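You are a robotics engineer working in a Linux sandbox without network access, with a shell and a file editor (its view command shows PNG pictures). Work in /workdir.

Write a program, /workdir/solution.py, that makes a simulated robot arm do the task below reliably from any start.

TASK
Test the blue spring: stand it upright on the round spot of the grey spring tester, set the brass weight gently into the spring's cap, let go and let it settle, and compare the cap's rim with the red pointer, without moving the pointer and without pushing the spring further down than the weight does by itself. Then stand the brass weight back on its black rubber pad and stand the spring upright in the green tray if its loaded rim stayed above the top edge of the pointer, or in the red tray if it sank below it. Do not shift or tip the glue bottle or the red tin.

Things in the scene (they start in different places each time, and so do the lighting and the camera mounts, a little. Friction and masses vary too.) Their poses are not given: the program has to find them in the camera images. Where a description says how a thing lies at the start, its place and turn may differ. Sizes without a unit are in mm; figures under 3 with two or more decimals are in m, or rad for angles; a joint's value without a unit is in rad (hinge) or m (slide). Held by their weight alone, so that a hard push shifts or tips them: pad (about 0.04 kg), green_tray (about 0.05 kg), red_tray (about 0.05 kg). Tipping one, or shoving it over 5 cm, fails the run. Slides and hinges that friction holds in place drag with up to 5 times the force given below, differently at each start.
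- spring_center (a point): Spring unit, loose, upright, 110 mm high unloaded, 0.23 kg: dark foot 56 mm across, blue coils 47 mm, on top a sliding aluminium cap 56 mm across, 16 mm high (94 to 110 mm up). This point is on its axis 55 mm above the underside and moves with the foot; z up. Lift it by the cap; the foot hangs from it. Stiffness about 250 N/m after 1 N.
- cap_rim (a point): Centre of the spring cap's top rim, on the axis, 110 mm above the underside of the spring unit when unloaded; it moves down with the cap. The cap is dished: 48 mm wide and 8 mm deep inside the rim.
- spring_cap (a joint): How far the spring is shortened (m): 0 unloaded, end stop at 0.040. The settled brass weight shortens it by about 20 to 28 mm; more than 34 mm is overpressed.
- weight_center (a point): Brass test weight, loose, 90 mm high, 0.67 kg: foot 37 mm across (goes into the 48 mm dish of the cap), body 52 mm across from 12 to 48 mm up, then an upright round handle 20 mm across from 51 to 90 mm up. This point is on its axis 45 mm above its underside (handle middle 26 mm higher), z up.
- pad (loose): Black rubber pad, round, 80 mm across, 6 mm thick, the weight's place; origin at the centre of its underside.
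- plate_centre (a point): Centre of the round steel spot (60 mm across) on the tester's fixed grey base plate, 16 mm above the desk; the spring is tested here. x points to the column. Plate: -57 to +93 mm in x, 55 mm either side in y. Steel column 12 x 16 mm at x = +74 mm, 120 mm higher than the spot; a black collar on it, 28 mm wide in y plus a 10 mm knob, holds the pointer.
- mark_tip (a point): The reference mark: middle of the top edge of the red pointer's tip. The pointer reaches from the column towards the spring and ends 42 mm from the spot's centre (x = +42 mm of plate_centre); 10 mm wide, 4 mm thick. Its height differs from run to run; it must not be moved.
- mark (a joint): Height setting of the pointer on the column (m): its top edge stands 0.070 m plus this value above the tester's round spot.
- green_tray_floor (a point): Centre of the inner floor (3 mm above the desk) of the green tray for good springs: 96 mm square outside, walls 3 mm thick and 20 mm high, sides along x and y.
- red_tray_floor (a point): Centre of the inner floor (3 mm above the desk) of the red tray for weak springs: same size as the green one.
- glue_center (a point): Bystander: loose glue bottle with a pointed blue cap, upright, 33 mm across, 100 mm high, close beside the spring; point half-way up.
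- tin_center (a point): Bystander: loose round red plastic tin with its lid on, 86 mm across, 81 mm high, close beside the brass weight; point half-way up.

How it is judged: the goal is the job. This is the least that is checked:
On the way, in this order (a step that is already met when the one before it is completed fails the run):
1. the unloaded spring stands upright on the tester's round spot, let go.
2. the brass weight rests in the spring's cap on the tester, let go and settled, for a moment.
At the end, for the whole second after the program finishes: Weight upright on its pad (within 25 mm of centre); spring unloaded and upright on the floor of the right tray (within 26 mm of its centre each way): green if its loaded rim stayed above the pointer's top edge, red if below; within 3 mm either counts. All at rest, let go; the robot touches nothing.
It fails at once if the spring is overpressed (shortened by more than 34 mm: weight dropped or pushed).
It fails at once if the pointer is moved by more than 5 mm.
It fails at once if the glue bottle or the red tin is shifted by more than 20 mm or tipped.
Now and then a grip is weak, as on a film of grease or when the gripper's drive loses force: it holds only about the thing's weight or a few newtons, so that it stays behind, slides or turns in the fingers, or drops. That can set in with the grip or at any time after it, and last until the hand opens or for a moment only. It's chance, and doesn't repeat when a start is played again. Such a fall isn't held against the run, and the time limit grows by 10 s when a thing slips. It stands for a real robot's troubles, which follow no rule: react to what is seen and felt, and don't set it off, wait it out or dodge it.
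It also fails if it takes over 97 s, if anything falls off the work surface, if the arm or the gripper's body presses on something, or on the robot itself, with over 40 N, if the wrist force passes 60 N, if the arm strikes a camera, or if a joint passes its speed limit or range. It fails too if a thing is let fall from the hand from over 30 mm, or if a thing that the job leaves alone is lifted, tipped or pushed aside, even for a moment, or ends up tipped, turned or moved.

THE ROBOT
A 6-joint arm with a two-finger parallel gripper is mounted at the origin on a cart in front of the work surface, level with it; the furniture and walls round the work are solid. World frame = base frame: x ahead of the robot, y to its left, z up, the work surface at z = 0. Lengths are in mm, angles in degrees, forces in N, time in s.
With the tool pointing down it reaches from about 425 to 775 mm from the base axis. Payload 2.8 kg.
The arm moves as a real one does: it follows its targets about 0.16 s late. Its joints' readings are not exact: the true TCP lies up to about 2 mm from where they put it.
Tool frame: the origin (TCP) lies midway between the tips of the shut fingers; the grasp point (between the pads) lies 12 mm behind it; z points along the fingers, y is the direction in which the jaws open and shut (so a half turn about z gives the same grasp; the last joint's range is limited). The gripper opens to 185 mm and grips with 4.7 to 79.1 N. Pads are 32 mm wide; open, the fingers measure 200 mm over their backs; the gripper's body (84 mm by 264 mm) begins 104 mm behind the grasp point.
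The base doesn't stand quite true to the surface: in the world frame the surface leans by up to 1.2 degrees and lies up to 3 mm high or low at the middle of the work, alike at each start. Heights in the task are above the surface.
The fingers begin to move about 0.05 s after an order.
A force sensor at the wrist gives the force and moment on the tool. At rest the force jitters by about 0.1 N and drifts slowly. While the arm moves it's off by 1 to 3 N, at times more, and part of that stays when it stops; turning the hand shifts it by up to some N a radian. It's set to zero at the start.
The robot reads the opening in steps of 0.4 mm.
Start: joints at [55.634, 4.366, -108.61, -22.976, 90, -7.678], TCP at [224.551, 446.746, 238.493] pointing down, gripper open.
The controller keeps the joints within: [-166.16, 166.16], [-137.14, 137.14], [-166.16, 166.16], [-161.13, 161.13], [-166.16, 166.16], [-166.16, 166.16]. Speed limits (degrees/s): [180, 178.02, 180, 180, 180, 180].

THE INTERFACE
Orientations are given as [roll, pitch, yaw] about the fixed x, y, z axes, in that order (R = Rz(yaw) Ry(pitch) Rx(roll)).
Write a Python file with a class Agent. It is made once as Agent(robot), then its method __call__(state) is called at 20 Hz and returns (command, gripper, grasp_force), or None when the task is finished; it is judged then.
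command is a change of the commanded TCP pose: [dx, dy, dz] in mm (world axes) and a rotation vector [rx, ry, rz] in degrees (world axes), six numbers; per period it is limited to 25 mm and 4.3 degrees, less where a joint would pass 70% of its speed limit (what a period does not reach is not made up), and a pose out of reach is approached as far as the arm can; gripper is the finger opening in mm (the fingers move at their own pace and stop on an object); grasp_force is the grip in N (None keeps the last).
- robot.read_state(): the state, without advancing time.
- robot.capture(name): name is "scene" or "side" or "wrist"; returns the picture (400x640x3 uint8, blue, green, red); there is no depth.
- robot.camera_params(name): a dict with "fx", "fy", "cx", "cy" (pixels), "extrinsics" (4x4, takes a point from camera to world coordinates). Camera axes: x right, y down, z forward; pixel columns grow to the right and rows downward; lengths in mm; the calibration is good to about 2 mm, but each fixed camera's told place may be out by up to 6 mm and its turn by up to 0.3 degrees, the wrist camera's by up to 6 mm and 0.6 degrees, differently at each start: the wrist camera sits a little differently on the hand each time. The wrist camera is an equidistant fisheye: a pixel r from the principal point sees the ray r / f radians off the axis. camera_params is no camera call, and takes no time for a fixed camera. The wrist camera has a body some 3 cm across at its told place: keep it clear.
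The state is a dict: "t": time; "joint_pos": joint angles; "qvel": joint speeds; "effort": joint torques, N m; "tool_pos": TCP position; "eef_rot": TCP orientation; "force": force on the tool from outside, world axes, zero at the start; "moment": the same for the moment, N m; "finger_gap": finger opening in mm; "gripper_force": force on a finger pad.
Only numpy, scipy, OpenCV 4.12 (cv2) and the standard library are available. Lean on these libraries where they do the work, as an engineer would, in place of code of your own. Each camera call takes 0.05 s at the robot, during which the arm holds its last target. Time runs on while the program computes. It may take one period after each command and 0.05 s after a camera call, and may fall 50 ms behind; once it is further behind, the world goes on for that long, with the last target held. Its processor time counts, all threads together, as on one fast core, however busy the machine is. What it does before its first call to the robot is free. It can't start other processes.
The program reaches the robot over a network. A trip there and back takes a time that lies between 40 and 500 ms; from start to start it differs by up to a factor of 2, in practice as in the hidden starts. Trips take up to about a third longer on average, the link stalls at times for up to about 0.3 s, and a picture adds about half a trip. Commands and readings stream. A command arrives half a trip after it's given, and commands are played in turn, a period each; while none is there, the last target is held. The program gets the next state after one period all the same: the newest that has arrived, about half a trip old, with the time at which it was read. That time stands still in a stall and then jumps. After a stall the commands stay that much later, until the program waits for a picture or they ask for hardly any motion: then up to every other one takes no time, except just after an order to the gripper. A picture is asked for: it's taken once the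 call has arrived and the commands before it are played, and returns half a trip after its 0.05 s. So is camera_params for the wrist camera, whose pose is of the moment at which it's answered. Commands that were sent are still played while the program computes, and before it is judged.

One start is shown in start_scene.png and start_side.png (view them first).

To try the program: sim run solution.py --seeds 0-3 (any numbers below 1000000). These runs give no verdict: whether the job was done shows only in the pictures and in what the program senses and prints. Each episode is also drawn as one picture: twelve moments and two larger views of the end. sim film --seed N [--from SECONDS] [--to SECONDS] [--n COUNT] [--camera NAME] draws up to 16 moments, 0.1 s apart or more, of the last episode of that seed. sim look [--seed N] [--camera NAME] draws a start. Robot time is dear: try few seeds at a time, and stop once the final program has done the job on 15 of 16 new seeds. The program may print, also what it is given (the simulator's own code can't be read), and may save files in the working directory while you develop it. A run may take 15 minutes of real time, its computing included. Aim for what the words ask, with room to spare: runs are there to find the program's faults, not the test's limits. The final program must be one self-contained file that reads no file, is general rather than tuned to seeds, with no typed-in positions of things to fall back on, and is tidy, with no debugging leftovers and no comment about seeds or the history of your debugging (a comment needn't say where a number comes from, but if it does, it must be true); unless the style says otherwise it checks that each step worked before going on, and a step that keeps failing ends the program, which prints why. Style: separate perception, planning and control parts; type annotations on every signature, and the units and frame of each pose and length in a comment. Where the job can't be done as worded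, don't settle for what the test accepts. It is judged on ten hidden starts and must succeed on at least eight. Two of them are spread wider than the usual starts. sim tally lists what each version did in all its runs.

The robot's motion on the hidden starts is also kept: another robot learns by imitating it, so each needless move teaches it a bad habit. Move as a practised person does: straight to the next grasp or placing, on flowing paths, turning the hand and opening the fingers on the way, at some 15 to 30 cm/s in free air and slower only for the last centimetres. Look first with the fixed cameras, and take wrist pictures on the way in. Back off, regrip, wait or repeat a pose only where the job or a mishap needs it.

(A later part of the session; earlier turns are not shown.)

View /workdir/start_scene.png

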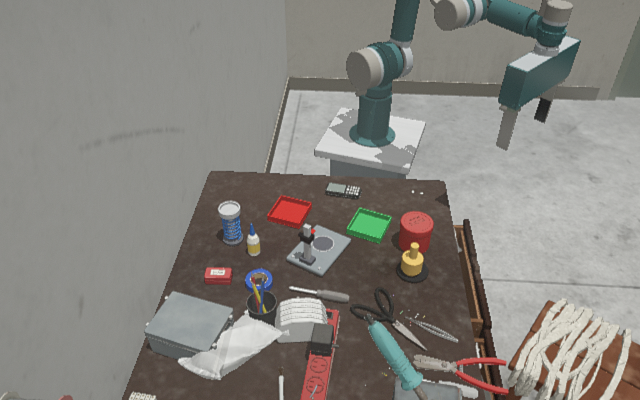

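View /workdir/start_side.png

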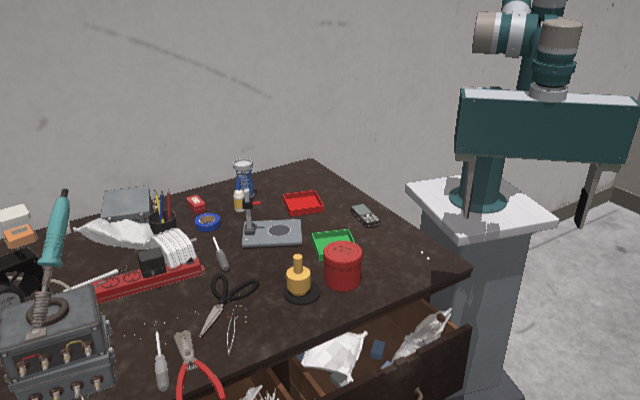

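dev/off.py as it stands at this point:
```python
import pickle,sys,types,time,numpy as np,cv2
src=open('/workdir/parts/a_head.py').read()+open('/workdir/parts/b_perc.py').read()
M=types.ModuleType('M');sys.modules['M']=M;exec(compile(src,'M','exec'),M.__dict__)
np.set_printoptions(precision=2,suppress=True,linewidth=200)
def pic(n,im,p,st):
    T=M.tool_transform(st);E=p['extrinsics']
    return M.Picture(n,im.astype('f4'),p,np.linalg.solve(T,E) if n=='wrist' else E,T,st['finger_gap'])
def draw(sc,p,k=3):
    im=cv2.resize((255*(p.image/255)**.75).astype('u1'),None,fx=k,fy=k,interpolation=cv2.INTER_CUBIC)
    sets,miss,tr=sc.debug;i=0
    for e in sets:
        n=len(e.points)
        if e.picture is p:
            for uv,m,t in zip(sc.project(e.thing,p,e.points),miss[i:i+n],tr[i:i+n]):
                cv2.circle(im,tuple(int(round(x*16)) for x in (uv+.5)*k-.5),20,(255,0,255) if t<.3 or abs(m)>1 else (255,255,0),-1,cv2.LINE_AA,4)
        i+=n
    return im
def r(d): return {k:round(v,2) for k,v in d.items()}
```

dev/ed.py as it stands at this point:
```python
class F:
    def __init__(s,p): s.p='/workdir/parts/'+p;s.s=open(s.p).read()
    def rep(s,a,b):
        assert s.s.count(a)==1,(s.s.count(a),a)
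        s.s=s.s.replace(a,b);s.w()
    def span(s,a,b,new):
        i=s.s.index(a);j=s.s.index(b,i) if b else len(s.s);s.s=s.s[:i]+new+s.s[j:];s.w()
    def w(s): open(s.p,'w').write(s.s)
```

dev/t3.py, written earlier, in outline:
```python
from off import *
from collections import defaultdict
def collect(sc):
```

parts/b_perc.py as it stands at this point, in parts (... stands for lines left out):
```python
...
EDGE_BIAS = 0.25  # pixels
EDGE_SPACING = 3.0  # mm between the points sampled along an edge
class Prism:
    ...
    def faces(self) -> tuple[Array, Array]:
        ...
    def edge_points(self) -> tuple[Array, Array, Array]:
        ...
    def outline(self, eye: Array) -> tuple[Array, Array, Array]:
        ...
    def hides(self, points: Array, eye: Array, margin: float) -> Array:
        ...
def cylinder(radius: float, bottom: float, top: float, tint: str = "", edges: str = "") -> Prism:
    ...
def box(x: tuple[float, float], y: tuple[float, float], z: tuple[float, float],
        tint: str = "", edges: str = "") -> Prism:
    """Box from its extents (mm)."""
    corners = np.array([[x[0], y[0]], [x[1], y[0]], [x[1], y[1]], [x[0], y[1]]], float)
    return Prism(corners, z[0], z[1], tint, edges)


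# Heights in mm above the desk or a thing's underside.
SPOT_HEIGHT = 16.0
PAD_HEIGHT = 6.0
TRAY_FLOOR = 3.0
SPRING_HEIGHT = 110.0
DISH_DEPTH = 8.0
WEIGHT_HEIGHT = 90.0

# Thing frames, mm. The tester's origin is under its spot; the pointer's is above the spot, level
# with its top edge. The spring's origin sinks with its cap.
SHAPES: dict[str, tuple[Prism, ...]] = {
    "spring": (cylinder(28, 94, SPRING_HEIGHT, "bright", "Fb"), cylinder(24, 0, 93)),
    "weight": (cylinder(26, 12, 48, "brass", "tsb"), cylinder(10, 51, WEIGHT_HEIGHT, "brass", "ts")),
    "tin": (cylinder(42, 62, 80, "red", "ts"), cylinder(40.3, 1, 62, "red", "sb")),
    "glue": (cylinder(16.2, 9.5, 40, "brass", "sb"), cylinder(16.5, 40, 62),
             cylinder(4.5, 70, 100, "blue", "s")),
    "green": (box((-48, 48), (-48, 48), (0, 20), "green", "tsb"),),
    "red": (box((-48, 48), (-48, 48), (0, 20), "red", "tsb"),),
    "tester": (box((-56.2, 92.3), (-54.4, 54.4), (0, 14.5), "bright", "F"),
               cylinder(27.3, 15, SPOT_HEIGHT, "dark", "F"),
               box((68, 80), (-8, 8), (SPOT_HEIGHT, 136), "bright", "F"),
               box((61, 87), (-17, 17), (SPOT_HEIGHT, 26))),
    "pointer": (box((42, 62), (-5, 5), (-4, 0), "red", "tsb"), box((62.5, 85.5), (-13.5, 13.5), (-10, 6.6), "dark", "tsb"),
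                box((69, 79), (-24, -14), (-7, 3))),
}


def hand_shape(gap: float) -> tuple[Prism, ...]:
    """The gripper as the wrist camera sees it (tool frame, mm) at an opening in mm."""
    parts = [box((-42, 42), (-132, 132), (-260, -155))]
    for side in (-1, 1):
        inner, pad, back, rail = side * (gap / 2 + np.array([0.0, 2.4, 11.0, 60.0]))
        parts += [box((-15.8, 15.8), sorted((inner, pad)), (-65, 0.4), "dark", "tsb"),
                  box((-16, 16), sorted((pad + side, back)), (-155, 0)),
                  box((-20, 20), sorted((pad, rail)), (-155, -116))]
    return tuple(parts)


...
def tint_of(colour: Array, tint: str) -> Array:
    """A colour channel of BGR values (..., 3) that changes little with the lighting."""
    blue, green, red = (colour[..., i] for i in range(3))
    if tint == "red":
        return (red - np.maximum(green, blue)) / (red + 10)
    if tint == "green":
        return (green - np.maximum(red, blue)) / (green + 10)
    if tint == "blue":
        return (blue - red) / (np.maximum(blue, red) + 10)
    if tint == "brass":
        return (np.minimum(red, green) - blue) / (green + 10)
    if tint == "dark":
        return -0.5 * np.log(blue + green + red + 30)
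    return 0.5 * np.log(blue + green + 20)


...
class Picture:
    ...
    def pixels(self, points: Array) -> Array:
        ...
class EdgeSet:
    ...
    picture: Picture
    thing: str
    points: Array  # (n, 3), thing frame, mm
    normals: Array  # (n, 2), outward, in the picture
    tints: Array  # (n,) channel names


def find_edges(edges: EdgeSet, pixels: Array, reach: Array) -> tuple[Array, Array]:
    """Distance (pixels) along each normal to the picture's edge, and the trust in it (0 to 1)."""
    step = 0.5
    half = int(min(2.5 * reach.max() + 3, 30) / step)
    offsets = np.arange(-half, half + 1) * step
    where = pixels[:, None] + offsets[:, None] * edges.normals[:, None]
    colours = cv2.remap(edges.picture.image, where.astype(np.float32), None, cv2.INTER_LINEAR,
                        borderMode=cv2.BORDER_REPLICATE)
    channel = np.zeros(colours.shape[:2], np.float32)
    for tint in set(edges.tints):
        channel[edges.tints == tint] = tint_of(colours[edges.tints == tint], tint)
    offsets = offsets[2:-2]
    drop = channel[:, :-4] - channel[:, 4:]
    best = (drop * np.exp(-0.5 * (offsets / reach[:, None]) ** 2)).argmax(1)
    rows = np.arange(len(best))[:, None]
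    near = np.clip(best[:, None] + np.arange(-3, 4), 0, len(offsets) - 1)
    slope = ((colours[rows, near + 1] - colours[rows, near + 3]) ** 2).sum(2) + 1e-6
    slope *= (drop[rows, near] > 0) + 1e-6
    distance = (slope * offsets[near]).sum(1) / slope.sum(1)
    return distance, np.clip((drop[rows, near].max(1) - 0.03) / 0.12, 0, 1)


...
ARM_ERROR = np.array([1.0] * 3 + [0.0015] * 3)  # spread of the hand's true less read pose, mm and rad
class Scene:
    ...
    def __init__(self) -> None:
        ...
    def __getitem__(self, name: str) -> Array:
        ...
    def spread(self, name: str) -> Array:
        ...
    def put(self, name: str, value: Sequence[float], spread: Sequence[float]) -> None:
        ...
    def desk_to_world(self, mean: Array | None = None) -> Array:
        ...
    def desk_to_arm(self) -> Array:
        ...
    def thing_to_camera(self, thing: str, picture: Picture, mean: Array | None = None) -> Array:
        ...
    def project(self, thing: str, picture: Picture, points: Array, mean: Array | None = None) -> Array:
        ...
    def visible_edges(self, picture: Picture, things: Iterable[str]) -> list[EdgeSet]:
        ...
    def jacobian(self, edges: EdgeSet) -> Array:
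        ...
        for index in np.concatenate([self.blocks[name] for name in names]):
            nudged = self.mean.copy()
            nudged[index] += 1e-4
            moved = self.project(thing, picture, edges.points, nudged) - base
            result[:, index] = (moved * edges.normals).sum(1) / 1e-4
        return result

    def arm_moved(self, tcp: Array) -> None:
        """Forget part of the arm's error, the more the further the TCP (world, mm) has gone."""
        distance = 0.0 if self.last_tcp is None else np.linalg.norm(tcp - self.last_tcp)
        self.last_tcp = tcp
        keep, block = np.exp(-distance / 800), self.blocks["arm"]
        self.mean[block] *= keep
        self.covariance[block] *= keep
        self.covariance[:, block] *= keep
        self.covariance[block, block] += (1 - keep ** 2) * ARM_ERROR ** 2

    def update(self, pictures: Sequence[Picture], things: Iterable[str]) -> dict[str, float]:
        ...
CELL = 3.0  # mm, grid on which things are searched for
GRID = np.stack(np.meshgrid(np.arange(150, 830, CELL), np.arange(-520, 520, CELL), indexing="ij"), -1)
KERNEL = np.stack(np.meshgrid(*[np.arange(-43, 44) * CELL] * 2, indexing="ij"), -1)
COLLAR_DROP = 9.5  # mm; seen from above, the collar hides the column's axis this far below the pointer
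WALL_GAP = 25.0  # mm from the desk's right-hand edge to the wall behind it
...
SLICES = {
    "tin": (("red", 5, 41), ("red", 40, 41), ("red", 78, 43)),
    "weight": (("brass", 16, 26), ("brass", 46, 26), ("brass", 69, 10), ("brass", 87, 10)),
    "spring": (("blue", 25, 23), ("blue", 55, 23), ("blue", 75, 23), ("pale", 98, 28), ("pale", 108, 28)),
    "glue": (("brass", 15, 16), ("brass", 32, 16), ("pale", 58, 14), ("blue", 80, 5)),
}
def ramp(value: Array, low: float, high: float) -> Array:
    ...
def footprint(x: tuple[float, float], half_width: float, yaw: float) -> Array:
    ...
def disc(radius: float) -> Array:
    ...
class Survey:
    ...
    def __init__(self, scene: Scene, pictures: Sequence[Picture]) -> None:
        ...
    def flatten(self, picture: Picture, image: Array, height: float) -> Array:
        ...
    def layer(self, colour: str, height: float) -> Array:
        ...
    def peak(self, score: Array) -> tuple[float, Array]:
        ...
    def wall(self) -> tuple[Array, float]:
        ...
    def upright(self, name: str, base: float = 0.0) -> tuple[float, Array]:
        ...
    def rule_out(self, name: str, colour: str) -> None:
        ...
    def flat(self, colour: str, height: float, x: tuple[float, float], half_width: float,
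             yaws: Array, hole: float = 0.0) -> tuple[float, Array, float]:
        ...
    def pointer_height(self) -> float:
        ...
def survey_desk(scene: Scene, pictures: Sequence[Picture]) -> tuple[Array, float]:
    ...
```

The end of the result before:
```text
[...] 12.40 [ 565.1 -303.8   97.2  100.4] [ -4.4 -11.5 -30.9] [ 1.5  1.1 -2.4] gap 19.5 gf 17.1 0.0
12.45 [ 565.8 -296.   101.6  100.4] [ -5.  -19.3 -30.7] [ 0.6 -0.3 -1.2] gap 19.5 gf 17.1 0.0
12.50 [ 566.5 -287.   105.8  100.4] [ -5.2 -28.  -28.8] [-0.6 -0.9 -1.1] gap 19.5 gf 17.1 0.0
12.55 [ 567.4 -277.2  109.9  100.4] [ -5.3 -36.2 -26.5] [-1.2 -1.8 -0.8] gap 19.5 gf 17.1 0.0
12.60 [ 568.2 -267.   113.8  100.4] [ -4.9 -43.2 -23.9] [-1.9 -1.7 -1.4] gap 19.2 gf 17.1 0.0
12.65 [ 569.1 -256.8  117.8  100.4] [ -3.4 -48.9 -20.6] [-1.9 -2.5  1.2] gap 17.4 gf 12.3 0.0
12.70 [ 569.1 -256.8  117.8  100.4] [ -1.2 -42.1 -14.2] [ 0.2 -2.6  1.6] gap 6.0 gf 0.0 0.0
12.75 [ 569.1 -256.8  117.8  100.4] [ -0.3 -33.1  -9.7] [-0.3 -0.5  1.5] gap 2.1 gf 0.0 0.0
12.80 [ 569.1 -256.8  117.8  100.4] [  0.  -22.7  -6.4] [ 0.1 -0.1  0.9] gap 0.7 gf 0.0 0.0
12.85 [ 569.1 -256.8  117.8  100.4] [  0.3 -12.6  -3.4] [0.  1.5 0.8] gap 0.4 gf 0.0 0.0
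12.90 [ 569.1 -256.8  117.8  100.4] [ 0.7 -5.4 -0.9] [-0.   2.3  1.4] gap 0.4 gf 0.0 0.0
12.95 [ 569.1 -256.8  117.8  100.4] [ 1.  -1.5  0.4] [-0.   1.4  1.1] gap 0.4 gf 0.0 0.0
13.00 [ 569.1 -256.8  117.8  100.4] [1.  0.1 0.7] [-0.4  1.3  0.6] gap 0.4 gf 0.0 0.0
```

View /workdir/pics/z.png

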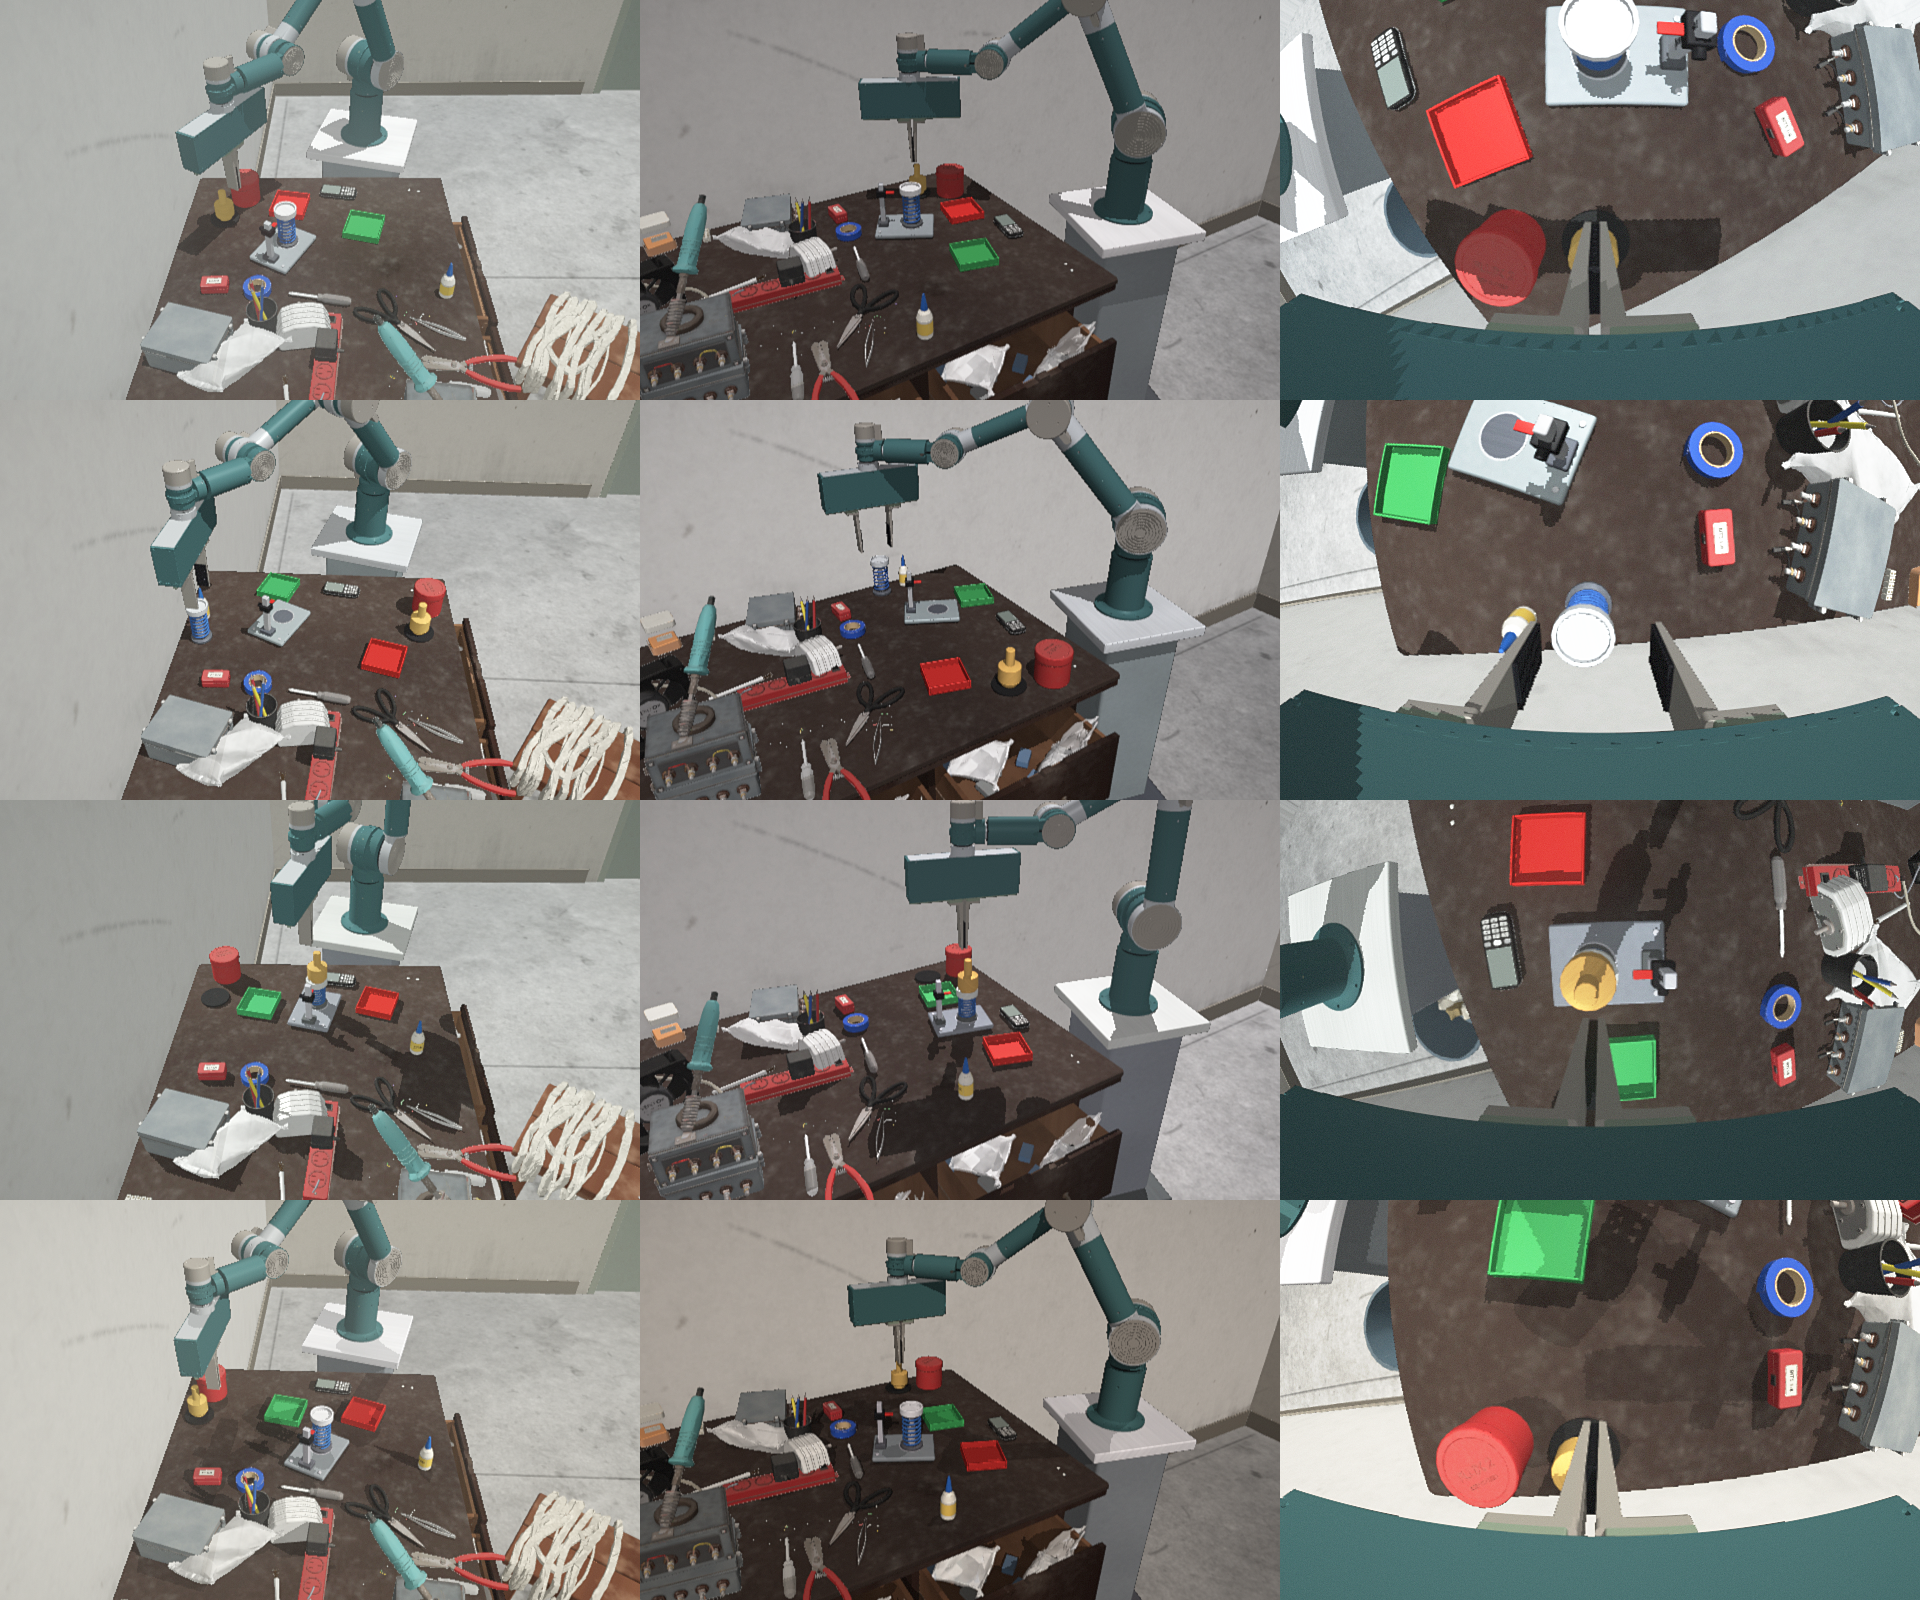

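```bash
cd /workdir; cat > dev/rp.py <<'E'
from off import *
def load(s):
    out=[]
    for q in pickle.load(open(f'/workdir/data/r{s}.pkl','rb'))['pics']:
        p=M.Picture(q['camera'],q['image'].astype('f4'),q['lens'],q['mount'],q['tool'],q['gap']);p.q=q;out.append(p)
    return out
def scene_at(P,i):
    sc=M.Scene();sc.mean=P[i].q['mean'].copy();sc.covariance=P[i].q['cov'].copy();sc.known=set(M.SHAPES)
    sc.last_tcp=[p for p in P[:i] if p.camera=='wrist'][-1].tool[:3,3];return sc
ALL=[*M.SHAPES,'hand']
if __name__=='__main__':
    t=[]
    for s,i in ((2,3),(8,7),(20,8),(13,4)):
        P=load(s);sc=scene_at(P,i);print(sc['spring'],sc.spread('spring'));q=sc.update([P[i]],ALL);print(r(q),sc['spring'],sc.spread('spring'))
        im=draw(sc,P[i],5);t.append(im[600:1500,1150:2050] if P[i].camera=='wrist' else im[600:1500,1000:1900])
    cv2.imwrite('pics/z.png',np.vstack([np.hstack(t[:2]),np.hstack(t[2:])]))
E
export OPENBLAS_NUM_THREADS=1; python3 dev/rp.py
```

View /workdir/pics/z.png

```text
[ 648.38 -283.63    0.01   -0.  ] [2.11 2.16 0.2  0.  ]
{'spring': 0.39, 'weight': 0.0, 'tin': 0.0, 'glue': 0.71, 'green': 1.0, 'red': 0.0, 'tester': 0.97, 'pointer': 1.0, 'hand': 0.94} [ 641.29 -292.23    0.04    0.  ] [1.02 1.06 0.2  0.  ]
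[498.85  22.93  15.67  -0.  ] [0.77 0.78 0.47 0.  ]
{'spring': 0.8, 'weight': 0.95, 'tin': 0.5, 'glue': 0.0, 'green': 0.99, 'red': 1.0, 'tester': 1.0, 'pointer': 0.95, 'hand': 0.92} [499.11  22.79  15.63   0.  ] [0.69 0.71 0.45 0.  ]
[466.68 -23.49  -6.87   0.  ] [1.5 1.5 3.  0. ]
{'spring': 0.68, 'weight': 0.93, 'tin': 1.0, 'glue': 0.93, 'green': 1.0, 'red': 0.99, 'tester': 0.83, 'pointer': 0.96, 'hand': 0.0} [466.49 -23.23  -8.29   0.  ] [0.93 1.41 1.31 0.  ]
[586.25 -41.97  44.12   0.  ] [2. 2. 6. 0.]
{'spring': 0.93, 'weight': 0.89, 'tin': 1.0, 'glue': 0.74, 'green': 1.0, 'red': 0.92, 'tester': 0.96, 'pointer': 1.0, 'hand': 0.95} [585.48 -42.79  41.51   0.  ] [0.96 0.9  1.38 0.  ]
```

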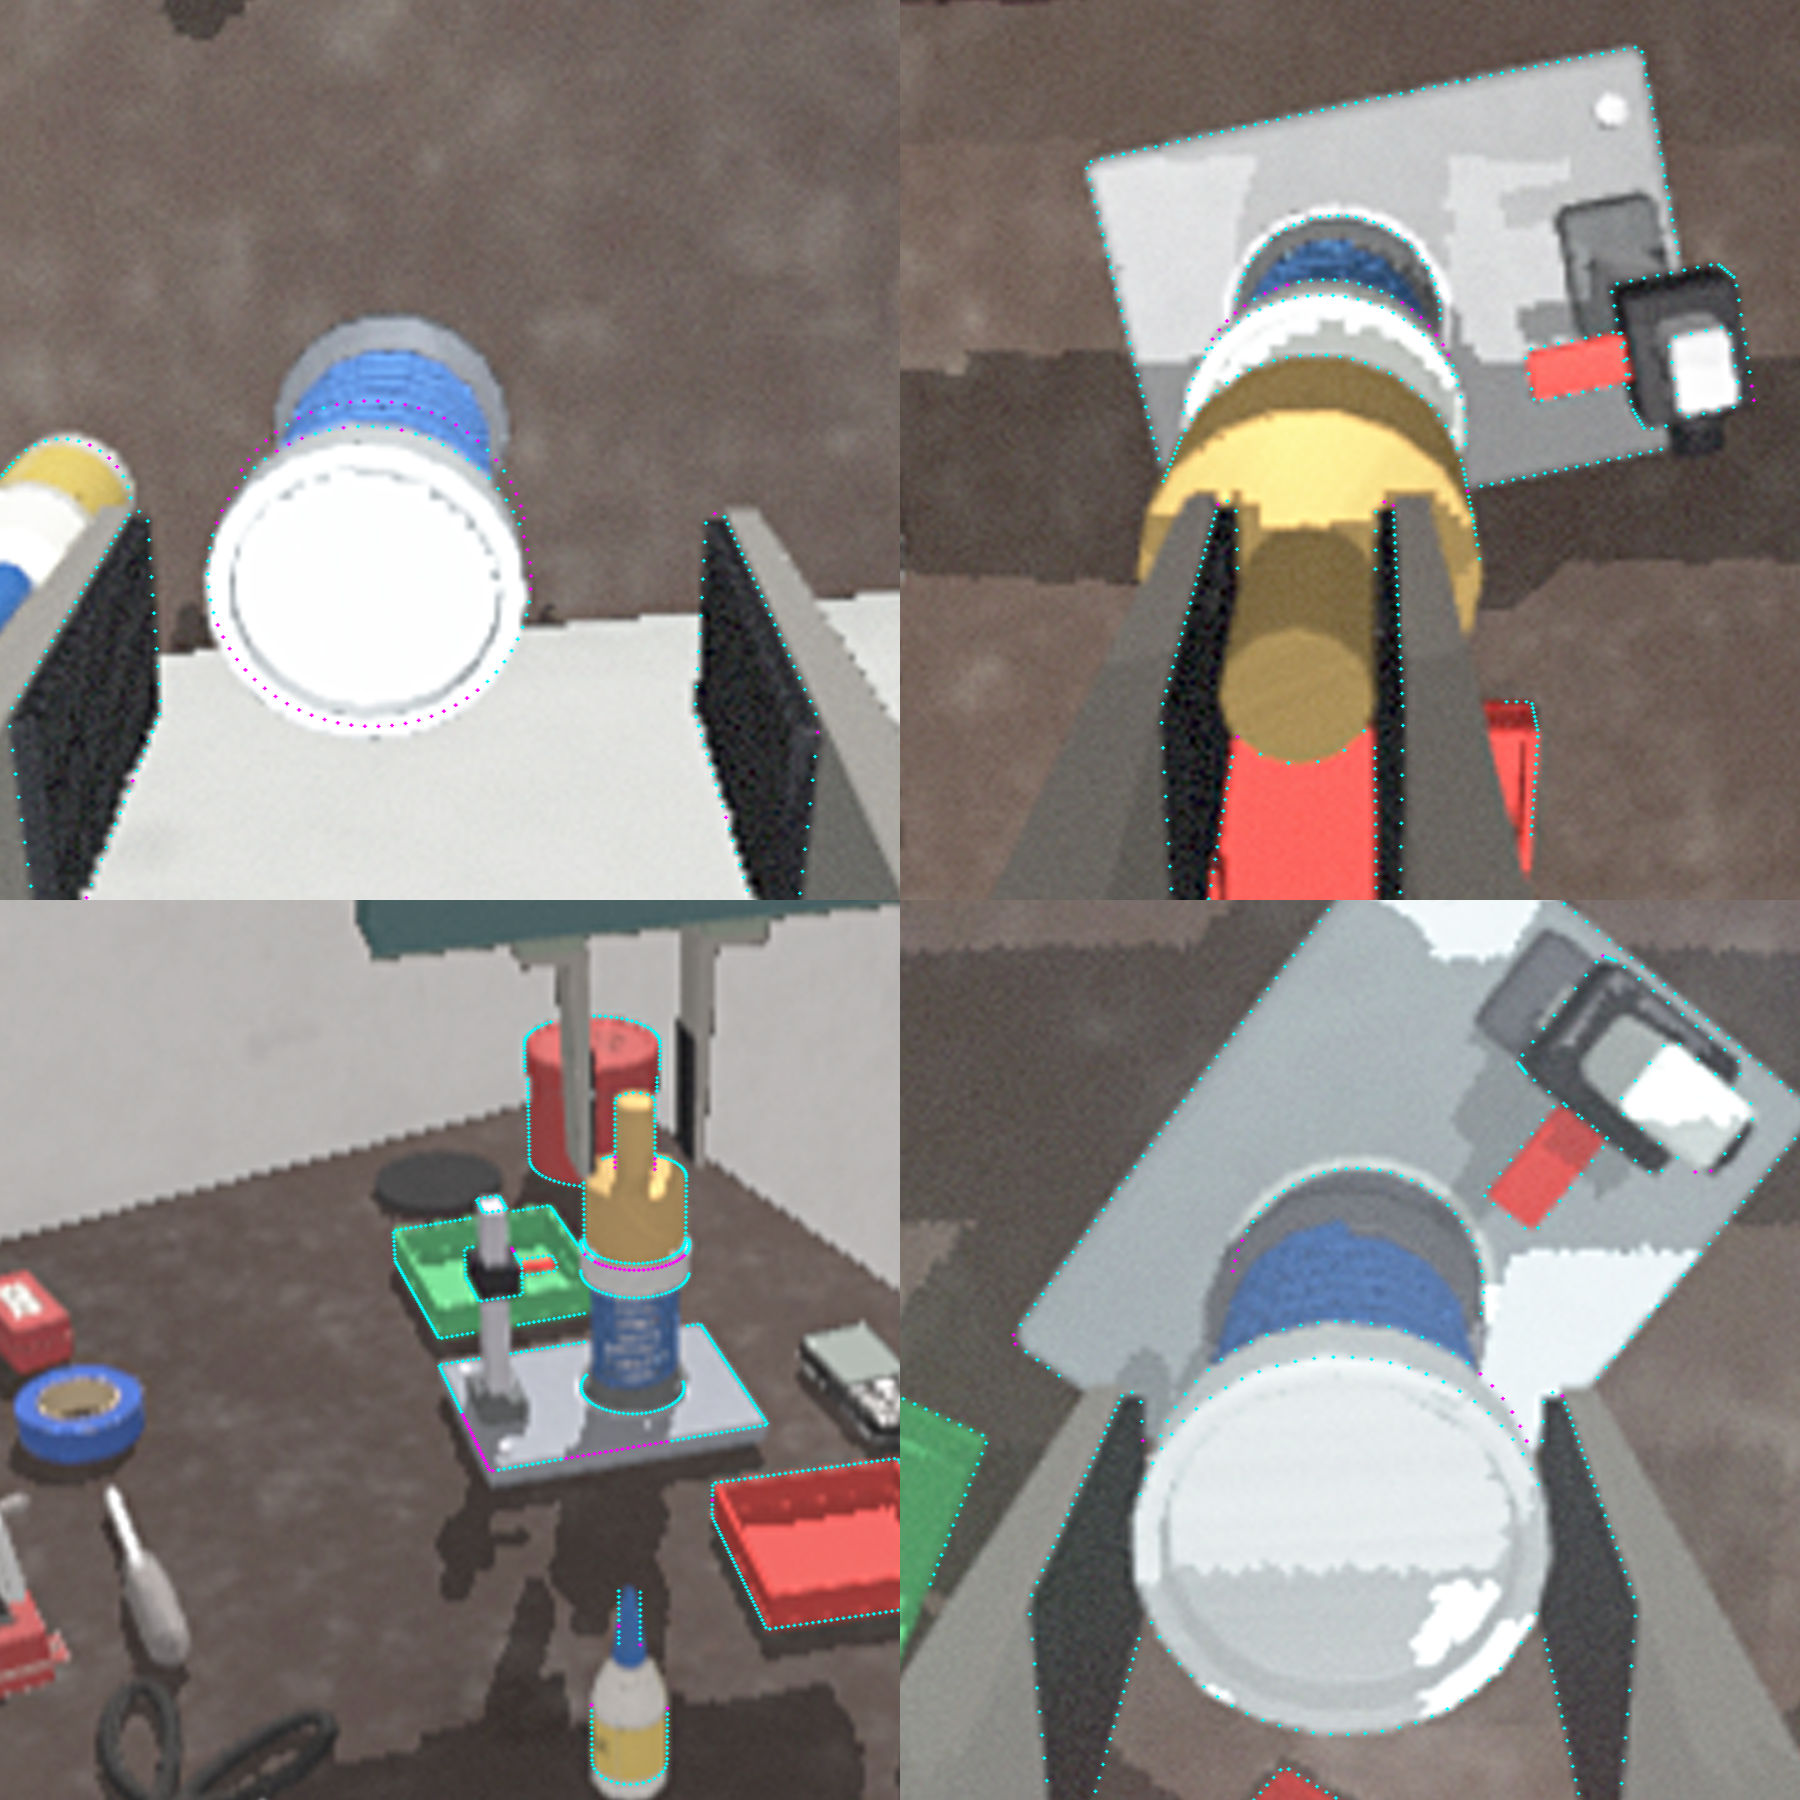

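```bash
cd /workdir/dev; python3 - <<'E'
from ed import F
f=F('b_perc.py')
f.rep('''(cylinder(28, 94, SPRING_HEIGHT, "bright", "Fb"), cylinder(24, 0, 93)),''','''(cylinder(28, 94, SPRING_HEIGHT, "bright", "t"), cylinder(28, 94, SPRING_HEIGHT, "not blue", "b"),
               cylinder(24, 102, SPRING_HEIGHT, "dark", "t"), cylinder(23.2, 36, 93, "blue", "s"),
               cylinder(24, 0, 36)),''')
f.rep('''    if tint == "blue":
        return (blue - red) / (np.maximum(blue, red) + 10)''','''    if tint in ("blue", "not blue"):
        return (blue - red) / (np.maximum(blue, red) + 10) * (1 if tint == "blue" else -1)''')
f.rep('''    def arm_moved(''','''    def snap(self, picture: Picture, thing: str, radius: float) -> None:
        """Restart a thing at the level shift, within `radius` mm, at which its outline fits best."""
        for edges in self.visible_edges(picture, [thing]):
            ticks = np.arange(-radius, radius + 1, 1.25)
            shifts = np.array([[x, y, 0.0] for x in ticks for y in ticks if np.hypot(x, y) <= radius])
            pixels = self.project(thing, picture, edges.points + shifts[:, None])
            inner, outer = (sample(picture, pixels + side * edges.normals, edges.tints[None])[1] for side in (-1.2, 1.2))
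            best = shifts[(inner - outer).clip(-0.05, 0.2).sum(1).argmax()]
            self.put(thing, self[thing] + np.r_[best, 0], [2.5, 2.5, *self.spread(thing)[2:]])

    def arm_moved(''')
f.rep('''def find_edges(''','''def sample(picture: Picture, pixels: Array, tints: Array) -> tuple[Array, Array]:
    """Colours at an (m, n, 2) array of pixels, and the channel of each that `tints` names."""
    colours = cv2.remap(picture.image, pixels.astype(np.float32), None, cv2.INTER_LINEAR,
                        borderMode=cv2.BORDER_REPLICATE)
    channel = np.zeros(colours.shape[:2], np.float32)
    for tint in np.unique(tints):
        chosen = np.broadcast_to(tints == tint, channel.shape)
        channel[chosen] = tint_of(colours[chosen], tint)
    return colours, channel


def find_edges(''')
f.span("    colours = cv2.remap(edges.picture.image","    offsets = offsets[2:-2]","    colours, channel = sample(edges.picture, where, edges.tints[:, None])\n")
f.rep("(-65, 0.4)","(-65+PZ, 0.4+PZ)");f.rep("gap / 2 + np.array([0.0,","gap / 2 + PG + np.array([0.0,")
f.rep("def hand_shape","PZ=PG=0\ndef hand_shape")
E
cat > t4.py <<'E'
from rp import *
import t3
M.PAD_Z0=M.PAD_Z1=0
ST=['tester','pointer','tin','glue','green','red','hand']
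for pz,pg in ((0,0),(-3,0),(-3,.25)):
  M.PZ,M.PG=pz,pg;M.PAD_Z0,M.PAD_Z1=-65+pz,.4+pz;rows=[];t3.acc.clear()
  for s in (15,8,13,20,0,23,2):
    P=load(s);log=pickle.load(open(f'/workdir/data/r{s}.pkl','rb'))['log']
    grasps=[M.tool_transform(b[0]) for a,b in zip(log,log[1:]) if a[0]['gripper_force']<1<=b[0]['gripper_force']]
    sc=M.Scene();M.survey_desk(sc,P[:2]);sc.update(P[:2],['pointer']);sc.update(P[2:3],ALL);row=[]
    def tcp(T): return np.linalg.solve(sc.desk_to_arm(),T)[:3,3]
    for i,th,g in ((3,'spring',0),(6,'weight',1)):
        if len(grasps)<=g and i>3: row+=[np.nan]*3;continue
        sc.update([P[i]],[x for x in ALL if x!=th]);t3.collect(sc);a=sc[th];sc.snap(P[i],th,15);b=sc[th];q=sc.update([P[i]],[th]);t3.collect(sc)
        if pz==0:print(s,th,b-a,sc[th]-b,q)
        if len(grasps)<=g or abs(P[i+1].gap-(55 if g==0 else 19))>2: row+=[np.nan]*3;continue
        hang=tcp(grasps[g])-sc[th][:3];hang[:2]=0
        sc.put(th,[*(tcp(P[i+1].tool)-hang),0],[2,2,6,1e-3]);sc.update([P[i+1]],ALL);t3.collect(sc)
        d=tcp(P[i+1].tool)-sc[th][:3]-hang;row+=list(P[i+1].tool[:3,:3].T@-d)
        if g==0:
            sc.put(th,[*sc[th][:2],16,0],[2,2,.5,1e-3]);sc.update([P[i+2]],ALL)
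    rows.append([*row,*sc['wrist'][:3],*(sc['desk']*[57.3,57.3,1])])
  print(pz,pg);print(np.array(rows));print(np.nanmean(rows,0))
for k in sorted(t3.acc):
    if k[0] in('spring','weight'):print(k,len(t3.acc[k]),np.percentile(t3.acc[k],[25,50,75]))
E
export OPENBLAS_NUM_THREADS=1; python3 t4.py
```

```text
15 spring [0. 0. 0. 0.] [-0.27 -0.2  -0.03  0.  ] {'spring': 0.845360824742268}
15 weight [0. 0. 0. 0.] [-0.1  -0.38 -0.02 -0.  ] {'weight': 0.9}
8 spring [0.   1.25 0.   0.  ] [ 0.01 -0.89 -0.03  0.  ] {'spring': 0.8469387755102041}
8 weight [0. 0. 0. 0.] [ 0.02 -0.15 -0.02 -0.  ] {'weight': 0.7633587786259542}
13 spring [-1.25 -2.5   0.    0.  ] [-0.28 -0.07 -0.04 -0.  ] {'spring': 0.7010309278350515}
13 weight [0.   1.25 0.   0.  ] [ 0.2  -0.57 -0.02 -0.  ] {'weight': 0.7557251908396947}
20 spring [0. 0. 0. 0.] [-0.12 -0.7  -0.03  0.  ] {'spring': 0.7941176470588235}
20 weight [ 0.   -1.25  0.    0.  ] [-0.07  0.51 -0.02  0.  ] {'weight': 0.8384615384615385}
0 spring [ 1.25 -1.25  0.    0.  ] [-0.49  0.23 -0.03  0.  ] {'spring': 0.673469387755102}
0 weight [0. 0. 0. 0.] [ 0.4   0.13 -0.02 -0.  ] {'weight': 0.7769230769230769}
23 spring [ 0.   -1.25  0.    0.  ] [ 0.32 -0.52 -0.03  0.  ] {'spring': 0.7272727272727273}
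23 weight [ 0.   -1.25  0.    0.  ] [ 0.29  0.61 -0.02  0.  ] {'weight': 0.7615384615384615}
2 spring [0. 0. 0. 0.] [-0.48 -0.45 -0.03 -0.  ] {'spring': 0.8712871287128713}
0 0
[[-1.46 -0.21  3.74 -0.6  -0.19  3.26  4.14 -0.19  5.99  1.06  0.3  -3.99]
 [-1.46 -0.08  3.25 -1.5  -0.17  5.59  1.78 -2.97  3.23  1.03  0.29 -3.56]
 [-2.47 -0.05  4.95 -0.94 -0.19  4.25 -3.05 -2.82  5.06  1.06  0.24 -3.33]
 [-1.82 -0.01  3.61 -0.79  0.04  3.82 -1.18 -1.12  4.49  1.03  0.18 -3.07]
 [-2.27 -0.05  4.03   nan   nan   nan -3.15 -4.83  3.26  1.11  0.33 -3.51]
 [-2.43 -0.09  3.83   nan   nan   nan -0.9  -2.88  6.46  1.15  0.25 -3.11]
 [  nan   nan   nan   nan   nan   nan -1.11 -4.86  0.34  0.87  0.22 -3.29]]
[-1.98 -0.08  3.9  -0.96 -0.13  4.23 -0.5  -2.81  4.12  1.04  0.26 -3.41]
-3 0
[[-1.46 -0.25  3.26 -0.61 -0.2   3.13  4.15  0.53  3.17  1.06  0.33 -1.65]
 [-1.45 -0.13  2.66 -1.52 -0.18  5.44  1.82 -2.3   0.41  1.02  0.33 -1.27]
 [-2.47 -0.11  3.93 -0.98 -0.24  4.22 -3.02 -2.17  2.26  1.04  0.28 -1.07]
 [-1.81 -0.06  2.94 -0.8  -0.    3.67 -1.16 -0.41  1.69  1.03  0.21 -0.78]
 [-2.22 -0.11  3.21   nan   nan   nan -3.08 -4.01  0.44  1.11  0.34 -1.22]
 [-2.44 -0.13  3.5    nan   nan   nan -0.87 -2.22  3.64  1.16  0.28 -0.85]
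 [  nan   nan   nan   nan   nan   nan -0.99 -4.24 -2.45  0.82  0.26 -1.28]]
[-1.98 -0.13  3.25 -0.98 -0.16  4.12 -0.45 -2.12  1.31  1.03  0.29 -1.16]
-3 0.25
[[-1.15 -0.2   3.18 -0.25 -0.14  3.24  4.21  0.24  2.43  1.04  0.34 -1.13]
 [-1.11 -0.09  2.6  -1.13 -0.13  5.63  1.82 -2.63 -0.31  1.    0.33 -0.74]
 [-2.1  -0.08  3.81 -0.58 -0.16  4.3  -3.01 -2.53  1.54  1.03  0.29 -0.56]
 [-1.47 -0.05  2.85 -0.43  0.03  3.95 -1.19 -0.73  0.98  1.01  0.22 -0.26]
 [-1.87 -0.11  3.16   nan   nan   nan -3.11 -4.38 -0.25  1.09  0.36 -0.73]
 [-2.08 -0.11  3.45   nan   nan   nan -0.88 -2.54  2.99  1.15  0.28 -0.38]
 [  nan   nan   nan   nan   nan   nan -0.94 -4.43 -2.99  0.82  0.27 -0.92]]
[-1.63 -0.11  3.18 -0.6  -0.1   4.28 -0.44 -2.43  0.63  1.02  0.3  -0.67]
('spring', '110.0', True) 693 [-0.37 -0.19 -0.02]
('spring', '94.0', True) 314 [-0.56 -0.36 -0.12]
('spring', 'side36', True) 102 [-0.04  0.46  1.04]
('weight', '12.0', True) 455 [-0.48 -0.29 -0.04]
('weight', '48.0', True) 340 [-0.44 -0.3  -0.11]
('weight', '90.0', True) 77 [-0.52 -0.2   0.16]
('weight', 'side12', True) 298 [-0.47 -0.2   0.03]
('weight', 'side51', True) 46 [-0.3  0.   0.2]
```

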